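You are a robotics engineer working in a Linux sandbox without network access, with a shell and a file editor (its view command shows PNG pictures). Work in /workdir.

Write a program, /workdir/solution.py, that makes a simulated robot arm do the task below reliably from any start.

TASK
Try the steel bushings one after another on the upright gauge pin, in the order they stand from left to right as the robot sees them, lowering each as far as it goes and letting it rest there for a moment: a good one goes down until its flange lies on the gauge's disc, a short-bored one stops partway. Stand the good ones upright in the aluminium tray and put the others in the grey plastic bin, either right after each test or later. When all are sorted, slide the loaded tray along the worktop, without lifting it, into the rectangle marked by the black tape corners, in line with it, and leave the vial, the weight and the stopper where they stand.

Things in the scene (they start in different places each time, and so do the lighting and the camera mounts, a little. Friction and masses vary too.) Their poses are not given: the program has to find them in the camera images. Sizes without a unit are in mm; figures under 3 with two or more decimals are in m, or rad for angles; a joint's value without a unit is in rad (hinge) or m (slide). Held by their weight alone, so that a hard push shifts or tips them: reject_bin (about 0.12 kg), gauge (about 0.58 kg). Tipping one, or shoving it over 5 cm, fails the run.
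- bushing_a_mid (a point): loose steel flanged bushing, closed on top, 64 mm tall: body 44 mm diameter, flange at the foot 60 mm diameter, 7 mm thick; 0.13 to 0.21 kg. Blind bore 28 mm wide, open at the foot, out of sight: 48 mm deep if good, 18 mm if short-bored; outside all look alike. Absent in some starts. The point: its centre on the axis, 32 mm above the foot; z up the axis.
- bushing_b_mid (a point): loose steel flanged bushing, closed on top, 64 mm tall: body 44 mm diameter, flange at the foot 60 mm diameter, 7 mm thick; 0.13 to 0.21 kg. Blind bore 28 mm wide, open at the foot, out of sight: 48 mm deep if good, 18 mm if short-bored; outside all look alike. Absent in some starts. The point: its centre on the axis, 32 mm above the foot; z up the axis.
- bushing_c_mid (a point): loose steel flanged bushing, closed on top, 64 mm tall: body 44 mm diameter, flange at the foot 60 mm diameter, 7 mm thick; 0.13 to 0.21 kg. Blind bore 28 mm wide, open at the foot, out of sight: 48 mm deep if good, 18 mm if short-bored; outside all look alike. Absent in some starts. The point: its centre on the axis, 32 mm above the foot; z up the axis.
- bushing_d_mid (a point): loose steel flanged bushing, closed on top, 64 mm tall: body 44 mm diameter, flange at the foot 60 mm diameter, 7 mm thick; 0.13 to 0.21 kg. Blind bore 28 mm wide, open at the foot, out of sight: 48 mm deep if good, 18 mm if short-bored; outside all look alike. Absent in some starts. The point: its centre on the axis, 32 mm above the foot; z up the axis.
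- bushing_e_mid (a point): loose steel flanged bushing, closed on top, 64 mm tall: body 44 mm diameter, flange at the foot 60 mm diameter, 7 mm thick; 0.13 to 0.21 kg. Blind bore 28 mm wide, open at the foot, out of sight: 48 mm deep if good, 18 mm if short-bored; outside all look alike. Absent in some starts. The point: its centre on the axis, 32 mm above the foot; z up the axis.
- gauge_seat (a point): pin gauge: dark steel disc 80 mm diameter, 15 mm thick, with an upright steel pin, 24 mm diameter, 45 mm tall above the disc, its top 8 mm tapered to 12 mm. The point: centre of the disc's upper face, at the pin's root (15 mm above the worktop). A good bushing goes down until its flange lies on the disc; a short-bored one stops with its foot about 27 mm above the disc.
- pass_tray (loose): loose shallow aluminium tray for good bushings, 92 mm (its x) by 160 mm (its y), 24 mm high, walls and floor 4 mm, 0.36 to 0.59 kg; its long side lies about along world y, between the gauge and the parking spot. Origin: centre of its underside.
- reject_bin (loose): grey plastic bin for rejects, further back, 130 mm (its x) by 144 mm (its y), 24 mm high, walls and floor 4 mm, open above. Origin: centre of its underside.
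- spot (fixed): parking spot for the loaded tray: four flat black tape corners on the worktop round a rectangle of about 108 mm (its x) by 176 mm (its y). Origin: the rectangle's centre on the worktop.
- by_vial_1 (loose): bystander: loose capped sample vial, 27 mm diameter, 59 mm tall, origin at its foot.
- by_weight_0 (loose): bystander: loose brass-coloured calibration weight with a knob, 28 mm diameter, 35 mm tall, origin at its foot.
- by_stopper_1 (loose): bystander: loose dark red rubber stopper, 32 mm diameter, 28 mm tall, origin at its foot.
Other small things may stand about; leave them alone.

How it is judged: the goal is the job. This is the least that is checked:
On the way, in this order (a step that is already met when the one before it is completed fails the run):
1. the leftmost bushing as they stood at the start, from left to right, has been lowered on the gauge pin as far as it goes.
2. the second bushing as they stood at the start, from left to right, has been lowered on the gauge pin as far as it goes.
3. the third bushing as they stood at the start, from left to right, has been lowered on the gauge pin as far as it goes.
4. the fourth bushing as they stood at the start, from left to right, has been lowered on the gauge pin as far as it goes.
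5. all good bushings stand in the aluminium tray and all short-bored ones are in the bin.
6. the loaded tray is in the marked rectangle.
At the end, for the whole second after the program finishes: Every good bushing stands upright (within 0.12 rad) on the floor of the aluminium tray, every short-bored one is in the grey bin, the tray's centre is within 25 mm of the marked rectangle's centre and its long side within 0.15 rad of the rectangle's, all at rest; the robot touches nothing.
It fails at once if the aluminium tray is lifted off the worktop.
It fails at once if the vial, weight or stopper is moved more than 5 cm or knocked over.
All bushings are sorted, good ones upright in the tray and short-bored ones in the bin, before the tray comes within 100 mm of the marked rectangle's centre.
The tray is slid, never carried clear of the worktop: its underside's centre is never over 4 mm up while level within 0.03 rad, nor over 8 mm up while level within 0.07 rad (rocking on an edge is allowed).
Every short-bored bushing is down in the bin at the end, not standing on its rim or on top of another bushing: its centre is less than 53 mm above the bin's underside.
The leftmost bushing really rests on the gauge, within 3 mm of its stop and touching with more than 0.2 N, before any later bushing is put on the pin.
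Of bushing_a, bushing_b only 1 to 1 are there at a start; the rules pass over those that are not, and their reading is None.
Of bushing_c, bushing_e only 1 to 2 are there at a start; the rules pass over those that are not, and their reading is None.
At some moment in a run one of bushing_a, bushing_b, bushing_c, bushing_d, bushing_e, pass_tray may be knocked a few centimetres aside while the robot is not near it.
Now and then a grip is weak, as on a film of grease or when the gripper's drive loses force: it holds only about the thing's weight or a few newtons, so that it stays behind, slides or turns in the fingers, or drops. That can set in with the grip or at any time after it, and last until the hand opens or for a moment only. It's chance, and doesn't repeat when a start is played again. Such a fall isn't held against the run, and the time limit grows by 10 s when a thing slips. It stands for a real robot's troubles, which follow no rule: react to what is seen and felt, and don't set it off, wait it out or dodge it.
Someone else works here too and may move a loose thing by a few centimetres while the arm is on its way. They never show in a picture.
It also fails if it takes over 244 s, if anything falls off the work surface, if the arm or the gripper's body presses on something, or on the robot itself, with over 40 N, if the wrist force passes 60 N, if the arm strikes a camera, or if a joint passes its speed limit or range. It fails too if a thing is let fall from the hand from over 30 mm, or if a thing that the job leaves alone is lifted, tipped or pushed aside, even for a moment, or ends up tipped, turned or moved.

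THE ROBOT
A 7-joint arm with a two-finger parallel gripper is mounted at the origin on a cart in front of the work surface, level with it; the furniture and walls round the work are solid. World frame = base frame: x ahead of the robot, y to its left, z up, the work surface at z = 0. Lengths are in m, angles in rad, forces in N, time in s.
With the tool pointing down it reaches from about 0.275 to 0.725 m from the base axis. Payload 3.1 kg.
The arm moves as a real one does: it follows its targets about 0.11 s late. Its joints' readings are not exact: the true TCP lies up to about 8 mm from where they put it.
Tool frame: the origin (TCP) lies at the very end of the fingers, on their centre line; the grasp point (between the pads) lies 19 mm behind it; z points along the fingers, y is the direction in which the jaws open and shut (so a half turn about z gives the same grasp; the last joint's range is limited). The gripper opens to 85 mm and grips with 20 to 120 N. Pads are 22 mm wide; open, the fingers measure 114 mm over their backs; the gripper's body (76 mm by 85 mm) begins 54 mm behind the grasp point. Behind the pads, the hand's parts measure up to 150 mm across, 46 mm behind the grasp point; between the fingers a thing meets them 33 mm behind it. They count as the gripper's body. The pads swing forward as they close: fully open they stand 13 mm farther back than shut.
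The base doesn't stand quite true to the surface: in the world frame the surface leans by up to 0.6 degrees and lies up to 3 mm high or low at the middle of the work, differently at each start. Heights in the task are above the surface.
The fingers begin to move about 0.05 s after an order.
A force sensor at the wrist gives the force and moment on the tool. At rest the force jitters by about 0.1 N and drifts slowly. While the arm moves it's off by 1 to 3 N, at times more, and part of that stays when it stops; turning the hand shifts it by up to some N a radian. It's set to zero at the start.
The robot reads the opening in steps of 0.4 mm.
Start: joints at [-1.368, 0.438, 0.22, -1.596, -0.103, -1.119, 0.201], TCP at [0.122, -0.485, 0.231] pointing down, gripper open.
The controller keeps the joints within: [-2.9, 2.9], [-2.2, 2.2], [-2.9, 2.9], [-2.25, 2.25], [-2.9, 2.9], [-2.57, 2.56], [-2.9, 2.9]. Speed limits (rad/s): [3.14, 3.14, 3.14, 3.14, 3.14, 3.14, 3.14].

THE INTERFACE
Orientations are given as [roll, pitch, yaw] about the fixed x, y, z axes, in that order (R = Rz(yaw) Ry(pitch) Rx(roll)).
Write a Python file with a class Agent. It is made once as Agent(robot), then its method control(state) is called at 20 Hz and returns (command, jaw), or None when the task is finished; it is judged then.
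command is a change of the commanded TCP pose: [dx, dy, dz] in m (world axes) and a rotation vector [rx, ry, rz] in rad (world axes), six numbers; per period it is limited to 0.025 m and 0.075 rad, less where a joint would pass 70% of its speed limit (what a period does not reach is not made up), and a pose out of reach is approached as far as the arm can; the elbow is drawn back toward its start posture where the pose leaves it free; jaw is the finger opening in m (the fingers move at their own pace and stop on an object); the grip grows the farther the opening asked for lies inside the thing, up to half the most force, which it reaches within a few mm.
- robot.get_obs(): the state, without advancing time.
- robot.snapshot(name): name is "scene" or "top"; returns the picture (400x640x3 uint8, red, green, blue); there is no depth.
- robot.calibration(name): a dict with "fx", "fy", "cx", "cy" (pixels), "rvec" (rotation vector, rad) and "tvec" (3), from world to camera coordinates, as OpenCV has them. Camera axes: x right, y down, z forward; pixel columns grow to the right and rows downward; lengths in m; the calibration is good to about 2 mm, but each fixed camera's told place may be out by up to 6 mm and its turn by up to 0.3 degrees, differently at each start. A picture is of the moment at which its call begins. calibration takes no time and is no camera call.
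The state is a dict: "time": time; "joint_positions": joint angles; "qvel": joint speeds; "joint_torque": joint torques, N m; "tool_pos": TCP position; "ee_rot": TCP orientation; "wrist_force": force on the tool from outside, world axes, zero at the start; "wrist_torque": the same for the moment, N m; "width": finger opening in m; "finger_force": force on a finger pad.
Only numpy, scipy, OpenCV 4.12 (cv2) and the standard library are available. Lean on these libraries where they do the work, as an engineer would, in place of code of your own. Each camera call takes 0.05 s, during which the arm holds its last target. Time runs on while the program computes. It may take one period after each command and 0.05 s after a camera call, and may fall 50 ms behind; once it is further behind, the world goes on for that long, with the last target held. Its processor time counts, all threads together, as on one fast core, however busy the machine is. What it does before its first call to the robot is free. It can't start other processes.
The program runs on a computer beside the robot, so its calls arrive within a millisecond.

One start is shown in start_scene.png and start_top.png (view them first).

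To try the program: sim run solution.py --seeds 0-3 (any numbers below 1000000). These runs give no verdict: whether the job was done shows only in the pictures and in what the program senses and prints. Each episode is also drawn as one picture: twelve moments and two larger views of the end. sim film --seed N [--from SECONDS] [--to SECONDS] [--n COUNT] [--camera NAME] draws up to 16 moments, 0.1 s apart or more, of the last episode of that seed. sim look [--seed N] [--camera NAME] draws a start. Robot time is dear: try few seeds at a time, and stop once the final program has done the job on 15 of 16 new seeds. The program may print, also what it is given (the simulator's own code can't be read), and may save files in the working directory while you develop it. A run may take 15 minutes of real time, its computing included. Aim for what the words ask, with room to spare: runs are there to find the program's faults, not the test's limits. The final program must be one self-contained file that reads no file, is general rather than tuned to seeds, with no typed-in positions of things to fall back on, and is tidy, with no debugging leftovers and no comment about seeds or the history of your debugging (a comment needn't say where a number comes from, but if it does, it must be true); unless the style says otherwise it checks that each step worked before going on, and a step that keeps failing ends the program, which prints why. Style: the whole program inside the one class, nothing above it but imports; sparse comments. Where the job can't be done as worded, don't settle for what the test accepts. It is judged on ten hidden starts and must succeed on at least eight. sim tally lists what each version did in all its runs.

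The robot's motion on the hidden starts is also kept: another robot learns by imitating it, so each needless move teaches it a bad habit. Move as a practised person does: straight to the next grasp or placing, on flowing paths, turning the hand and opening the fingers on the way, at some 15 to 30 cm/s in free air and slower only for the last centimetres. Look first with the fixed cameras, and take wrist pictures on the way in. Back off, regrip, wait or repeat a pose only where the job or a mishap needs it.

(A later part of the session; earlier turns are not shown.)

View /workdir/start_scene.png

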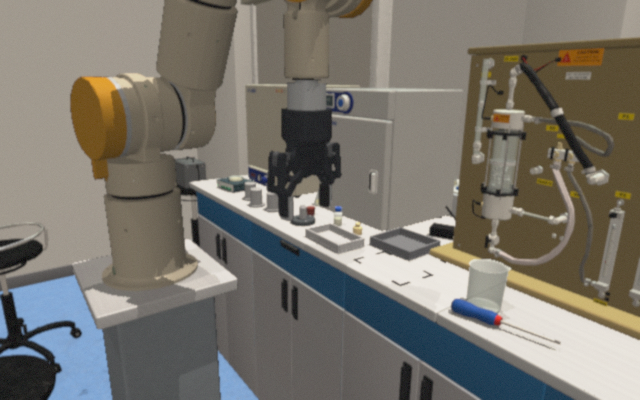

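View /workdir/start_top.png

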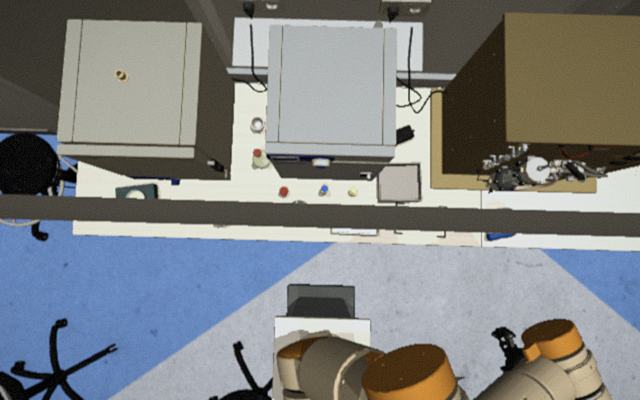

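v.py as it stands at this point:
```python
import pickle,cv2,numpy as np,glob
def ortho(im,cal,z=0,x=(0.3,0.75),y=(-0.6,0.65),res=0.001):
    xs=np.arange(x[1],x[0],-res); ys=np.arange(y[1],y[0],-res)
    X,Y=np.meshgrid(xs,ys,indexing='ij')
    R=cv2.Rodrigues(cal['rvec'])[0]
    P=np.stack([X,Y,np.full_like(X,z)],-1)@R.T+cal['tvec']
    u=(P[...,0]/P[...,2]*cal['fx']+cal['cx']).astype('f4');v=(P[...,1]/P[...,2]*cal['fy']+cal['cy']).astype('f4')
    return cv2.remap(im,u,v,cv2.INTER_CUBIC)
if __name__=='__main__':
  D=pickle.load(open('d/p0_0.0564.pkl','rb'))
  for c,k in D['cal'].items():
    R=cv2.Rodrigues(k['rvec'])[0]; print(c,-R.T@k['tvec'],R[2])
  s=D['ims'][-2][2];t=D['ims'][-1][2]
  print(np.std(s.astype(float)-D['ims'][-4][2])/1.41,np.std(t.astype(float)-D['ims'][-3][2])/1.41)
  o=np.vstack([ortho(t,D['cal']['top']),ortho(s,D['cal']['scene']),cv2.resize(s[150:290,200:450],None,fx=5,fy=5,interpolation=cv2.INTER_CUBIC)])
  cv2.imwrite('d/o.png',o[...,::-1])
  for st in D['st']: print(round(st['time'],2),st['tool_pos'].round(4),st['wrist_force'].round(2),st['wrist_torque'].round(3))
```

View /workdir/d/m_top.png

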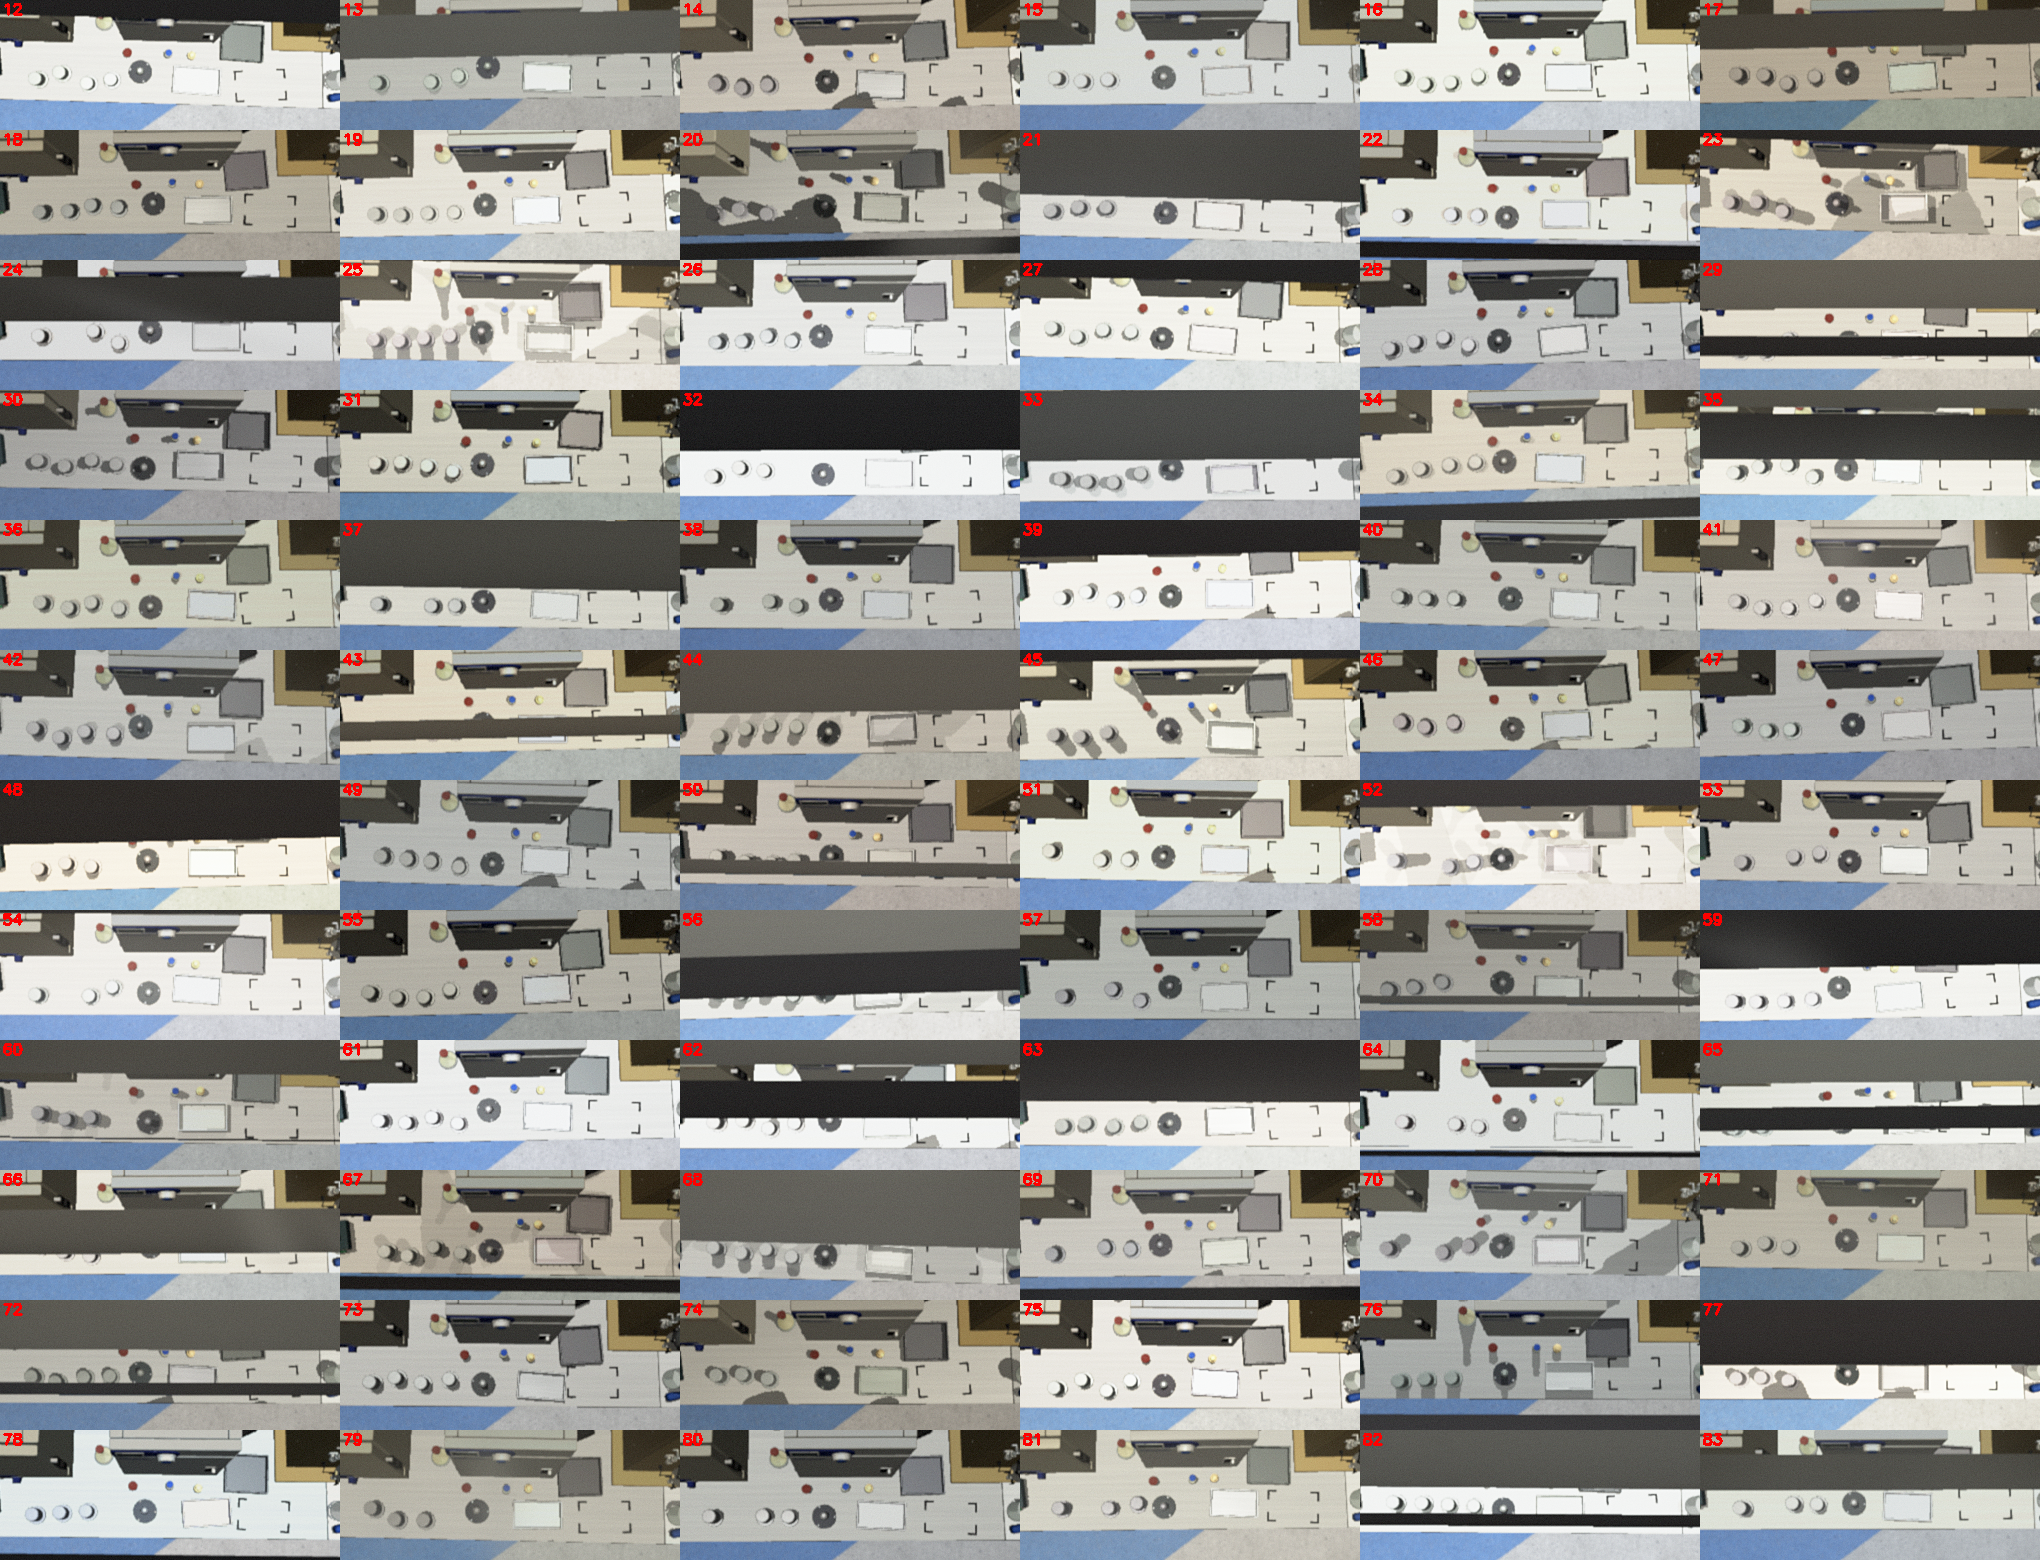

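```bash
cd /workdir; cat > probe1.py <<'E'
import numpy as np, cv2, pickle, time
class Agent:
    def __init__(s, robot):
        s.r=robot; s.k=0; s.D={'ims':[], 'st':[]}
        s.D['cal']={c:robot.calibration(c) for c in ('scene','top')}
        s.tag='%.5f'%s.D['cal']['top']['tvec'][0]
    def snap(s,c):
        s.D['ims'].append((c,s.r.get_obs(),s.r.snapshot(c)))
    def control(s,st):
        s.k+=1; s.D['st'].append(st)
        if s.k==1: s.snap('top'); s.snap('scene')
        if s.k<=20: return np.array([0.009,0.0085,0.0003,0,0,0.01])*min(1,s.k/4),0.085
        if s.k<=24: return [0]*6,0.085
        s.snap('scene'); s.snap('top')
        pickle.dump(s.D,open('d/p1_%s.pkl'%s.tag,'wb')); print('TAG',s.tag)
        return None
E
cat > ren.py <<'E'
import sys,re,os
t=open(sys.argv[1]).read(); pre=sys.argv[2]
for m in re.finditer(r'seed (\d+): .*?TAG (\S+)',t,re.S):
    f=f'd/{pre}_{m[2]}.pkl'
    if os.path.exists(f): os.rename(f,f'd/{pre}_s{m[1]}.pkl')
E
sim run probe1.py --seeds 0-4,11,12,20,23,25,29,32,43,44,45,50,52,56,62,65,66,67,68,70,76,77 > log1.txt; python3 ren.py log1.txt p1; tail -5 log1.txt; ls d/p1*
```

```text
seed 68 drawn, picture: /workdir/pics/film_28_68.png
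seed 70 drawn, picture: /workdir/pics/film_28_70.png
seed 76 drawn, picture: /workdir/pics/film_28_76.png
seed 77 drawn, picture: /workdir/pics/film_28_77.png
26 run
d/p1_s0.pkl
d/p1_s1.pkl
d/p1_s11.pkl
d/p1_s12.pkl
d/p1_s2.pkl
d/p1_s20.pkl
d/p1_s23.pkl
d/p1_s25.pkl
d/p1_s29.pkl
d/p1_s3.pkl
d/p1_s32.pkl
d/p1_s4.pkl
d/p1_s43.pkl
d/p1_s44.pkl
d/p1_s45.pkl
d/p1_s50.pkl
d/p1_s52.pkl
d/p1_s56.pkl
d/p1_s62.pkl
d/p1_s65.pkl
d/p1_s66.pkl
d/p1_s67.pkl
d/p1_s68.pkl
d/p1_s70.pkl
d/p1_s76.pkl
d/p1_s77.pkl
```

```bash
cd /workdir; cat > v2.py <<'E'
import pickle,cv2,numpy as np,glob
from v import ortho
S=[0,1,2,3,4,11,12,20,23,25,29,32,43,44,45,50,52,56,62,65,66,67,68,70,76,77]
def proj(cal,p):
    P=np.array(p)@cv2.Rodrigues(cal['rvec'])[0].T+cal['tvec']; return P[...,:2]/P[...,2:]*cal['fx']+[cal['cx'],cal['cy']]
if __name__=='__main__':
  T=[];U=[]
  for s in S:
    D=pickle.load(open(f'd/p1_s{s}.pkl','rb'))
    u,v=proj(D['cal']['scene'],[0.5,0.09,0]).astype(int)
    a=cv2.resize(D['ims'][2][2][v-55:v+70,u-80:u+150],None,fx=3,fy=3,interpolation=cv2.INTER_CUBIC); cv2.putText(a,str(s),(2,20),0,0.7,(255,0,0),2);T.append(a)
    u,v=proj(D['cal']['top'],[0.5,0.09,0]).astype(int)
    a=cv2.resize(D['ims'][0][2][v-30:v+30,u-135:u+95],None,fx=3,fy=3,interpolation=cv2.INTER_CUBIC);T[-1]=np.vstack([T[-1],a])
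  T+=[T[0]*0]
  for j in range(3): cv2.imwrite(f'd/o{j}.png',np.vstack([np.hstack(T[i:i+3]) for i in range(9*j,9*j+9,3)])[...,::-1])
E
python3 v2.py
```

View /workdir/d/o0.png

View /workdir/d/o1.png

View /workdir/d/o2.png

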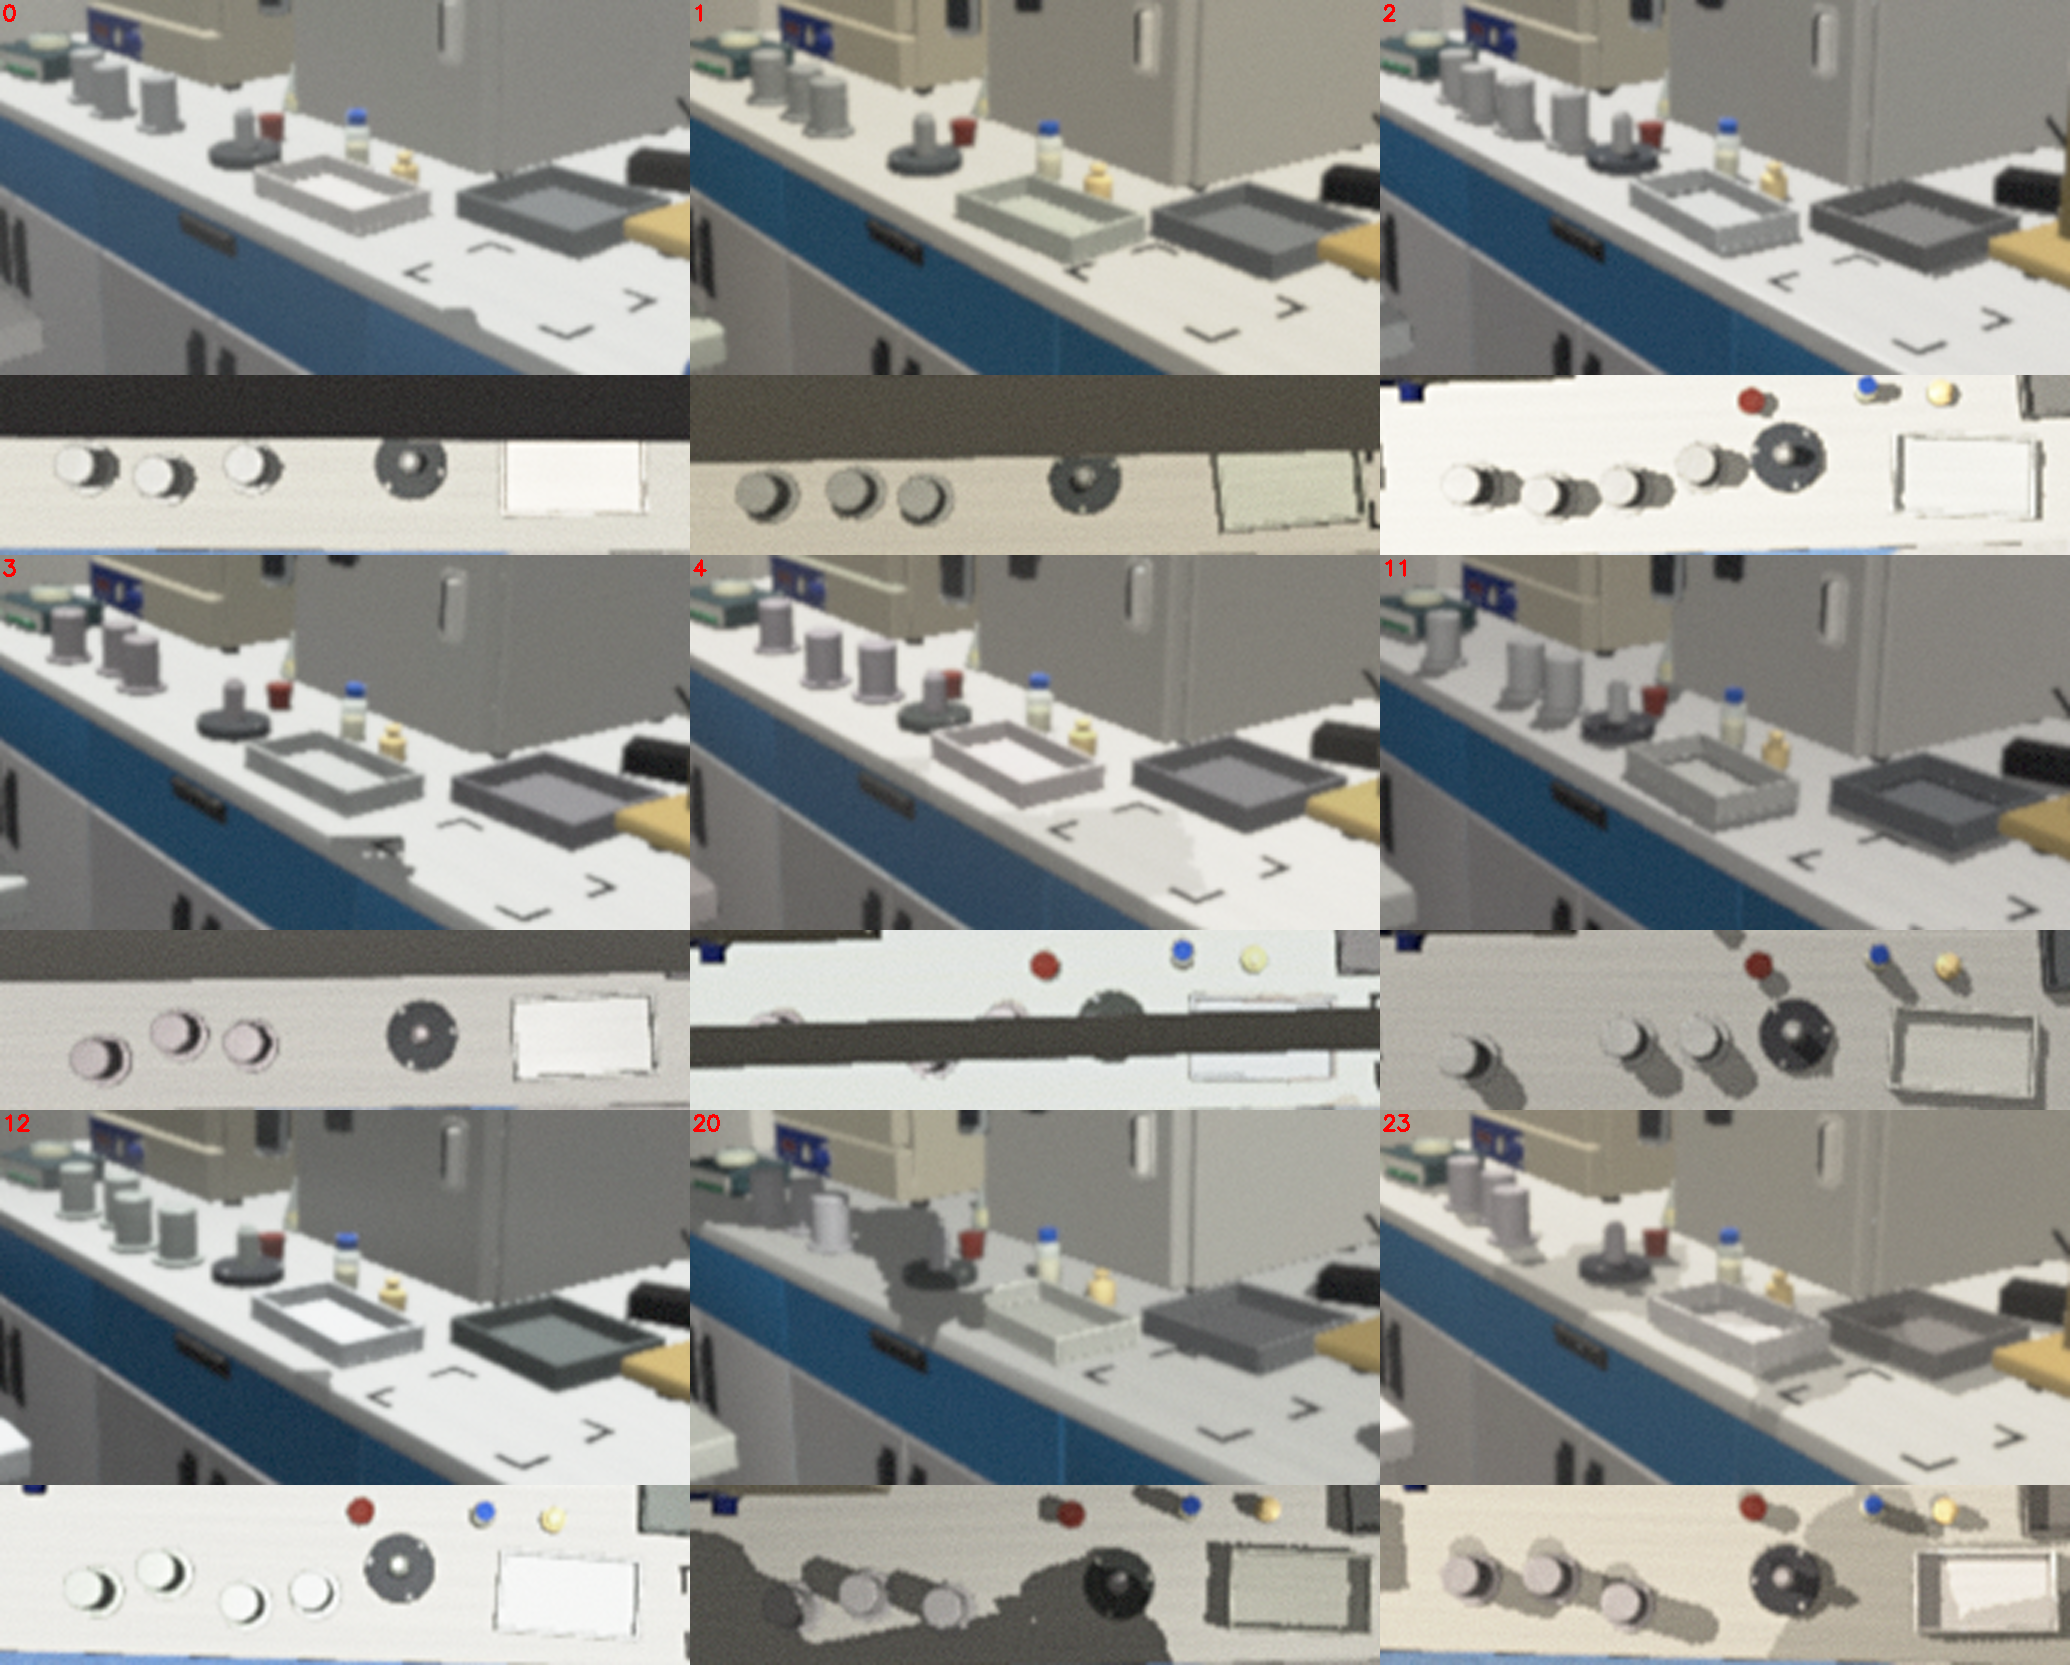

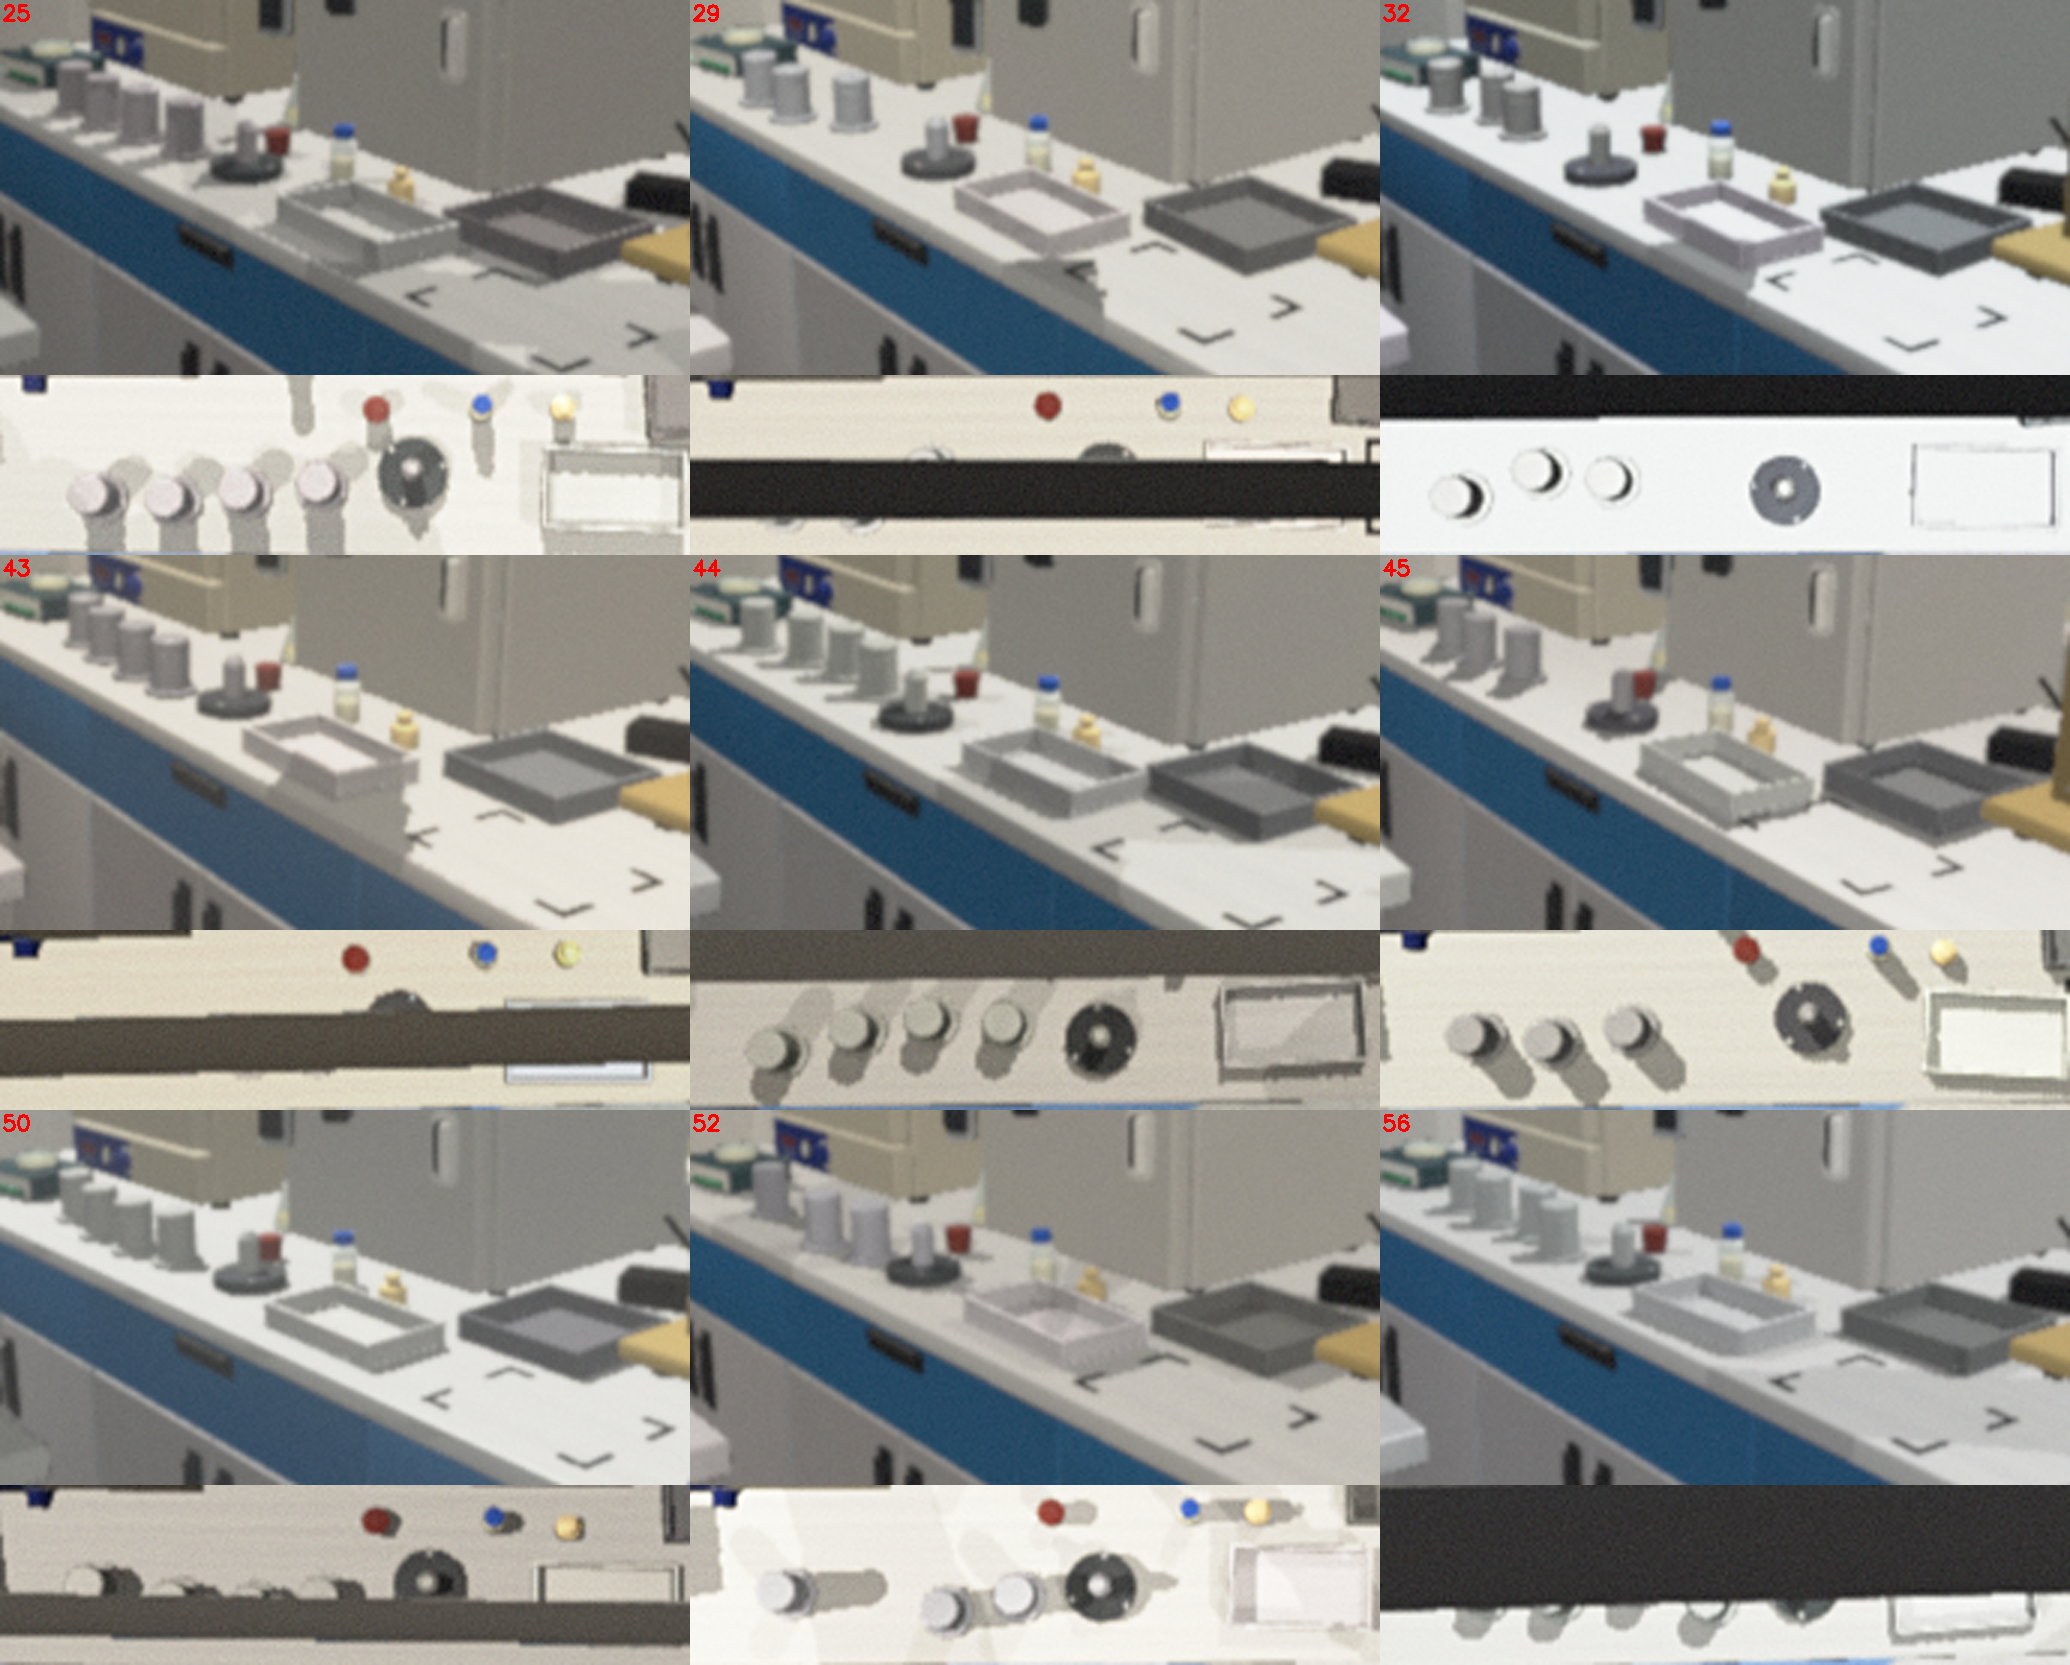

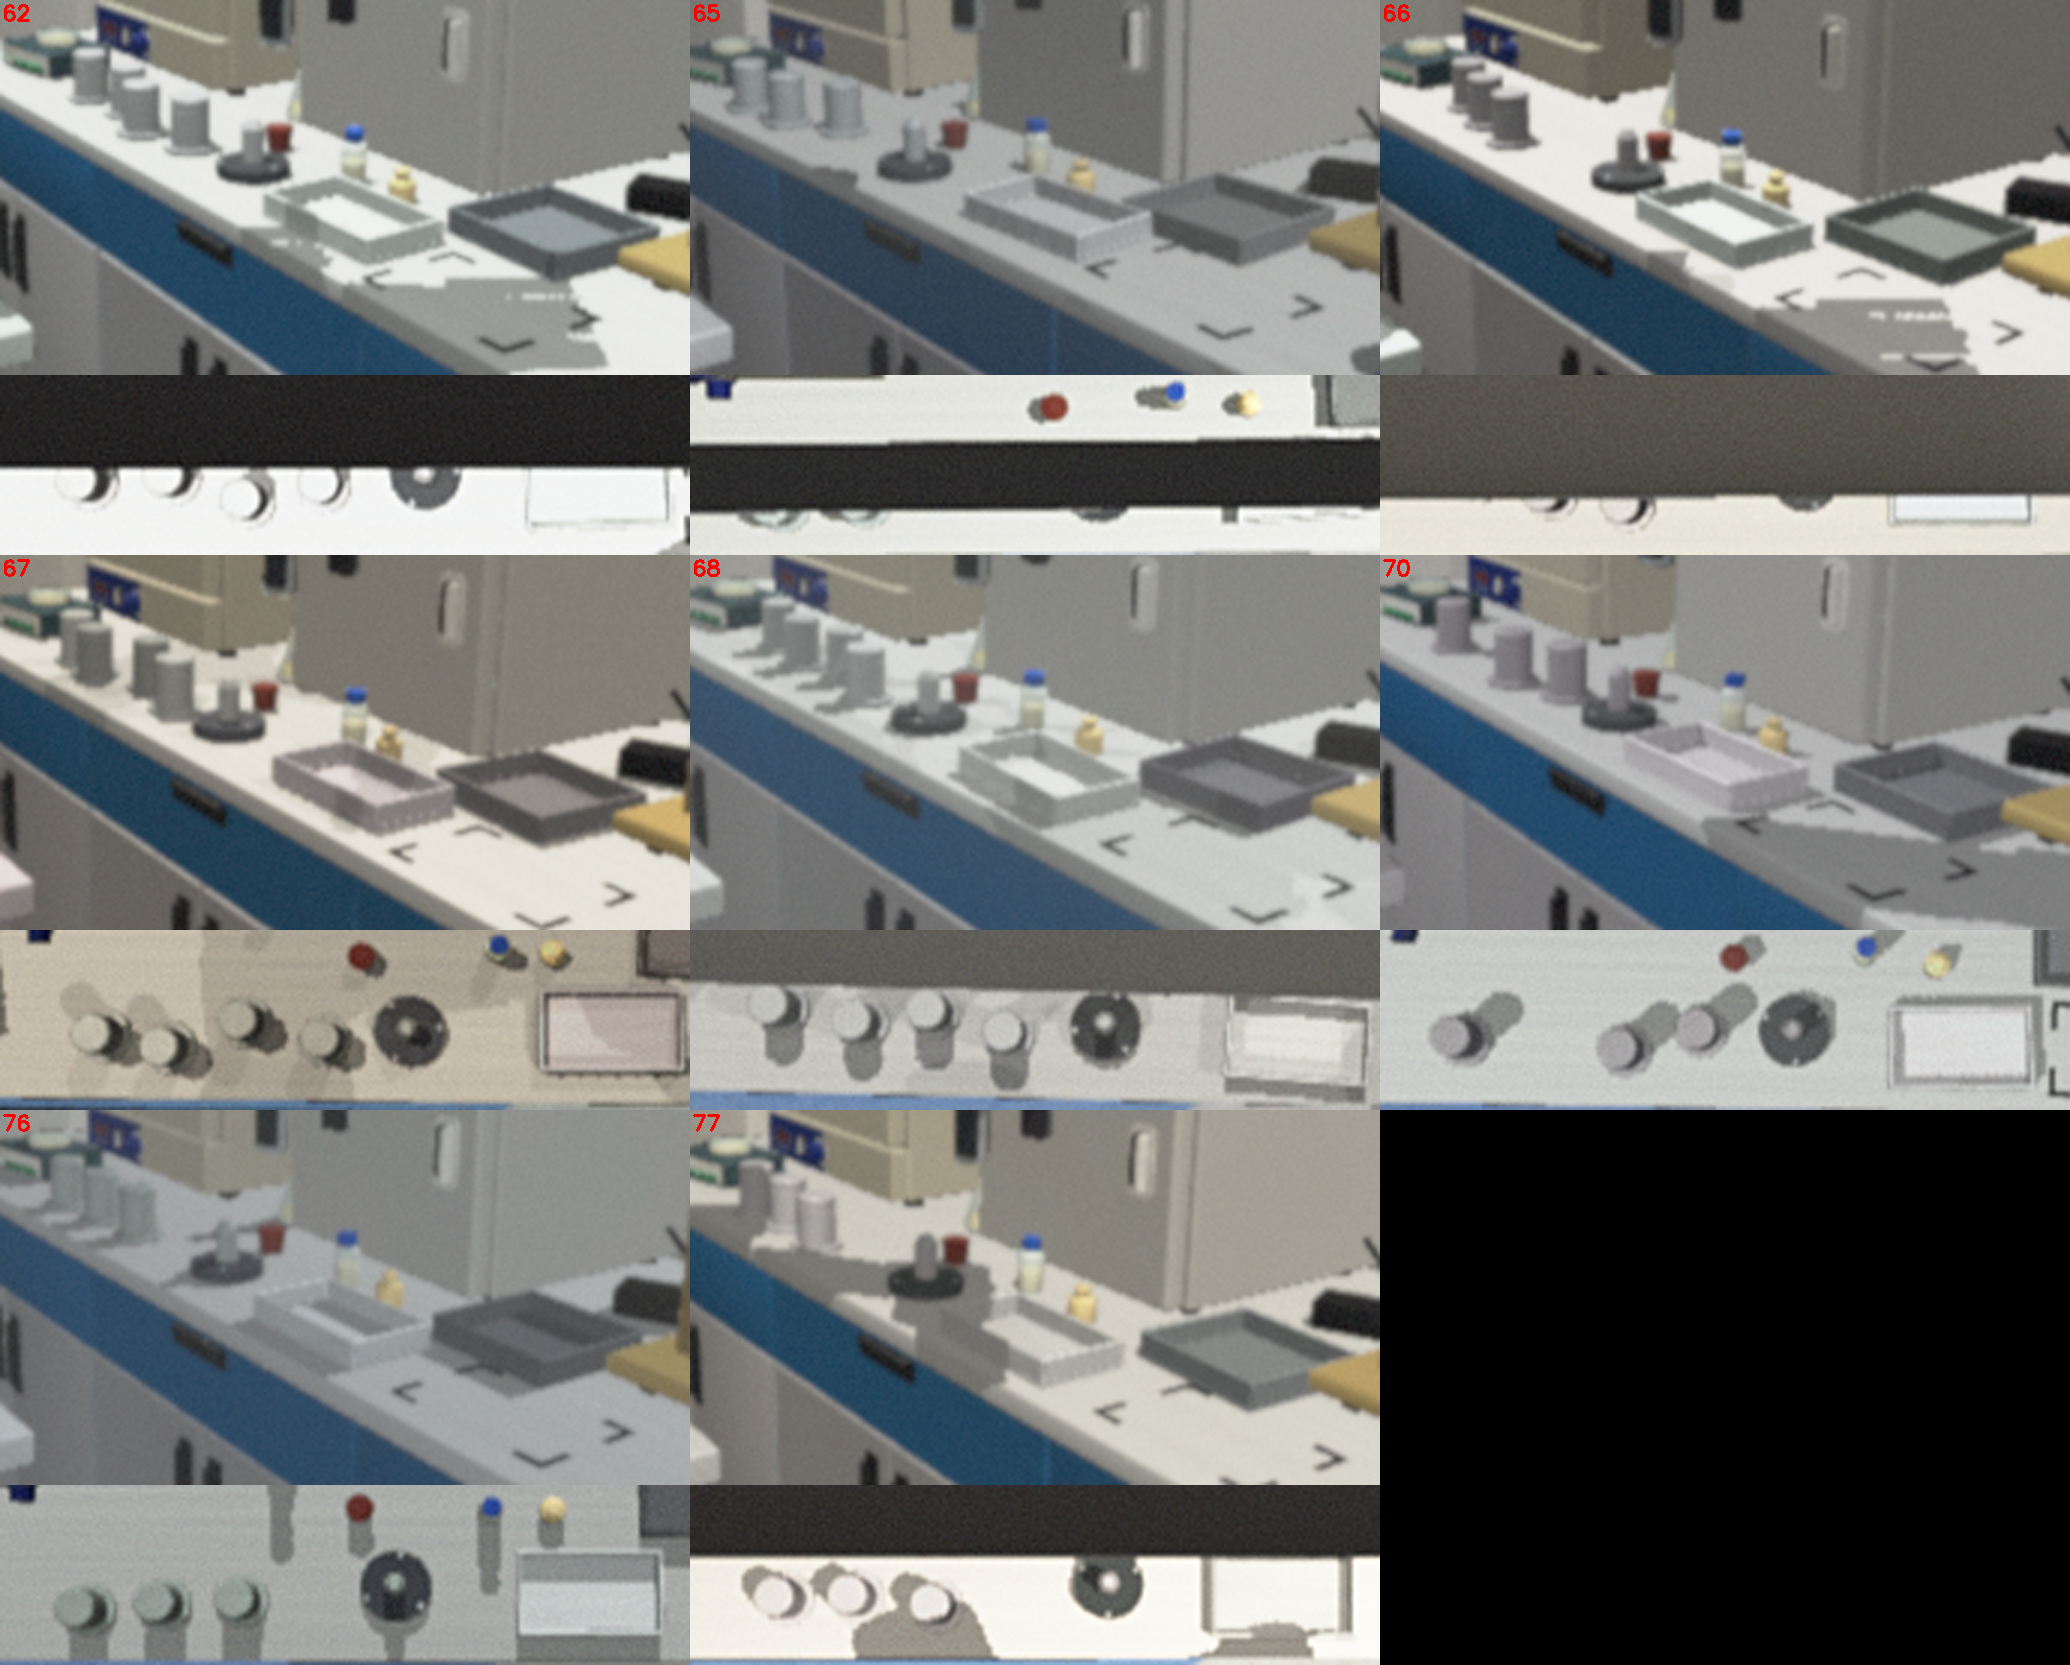

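```bash
cd /workdir; cat > v3.py <<'E'
import pickle,cv2,numpy as np
from v2 import proj
T=[]
for s,k in [(0,1),(0,2),(20,2),(76,2)]:
    D=pickle.load(open(f'd/p1_s{s}.pkl','rb')); c,st,im=D['ims'][k]; cal=D['cal']['scene']
    p=st['tool_pos']; u,v=proj(cal,p).astype(int)
    im=cv2.copyMakeBorder(im,100,0,0,0,0); 
    a=cv2.resize((255*(im[v+100-180:v+100+20,u-50:u+50]/255)**0.6).astype('u1'),None,fx=5,fy=5,interpolation=cv2.INTER_CUBIC)
    for z in np.arange(0,0.26,0.02):
        q=(proj(cal,p+[0,0,z])-[u-50,v-180]+.5)*5-.5; cv2.circle(a,tuple(q.astype(int)),2,(255,0,0),-1); cv2.putText(a,str(round(z*1000)),tuple(q.astype(int)+4),0,.4,(255,255,0))
    T.append(a)
cv2.imwrite('d/o.png',np.hstack(T)[...,::-1])
E
python3 v3.py
```

View /workdir/d/o.png

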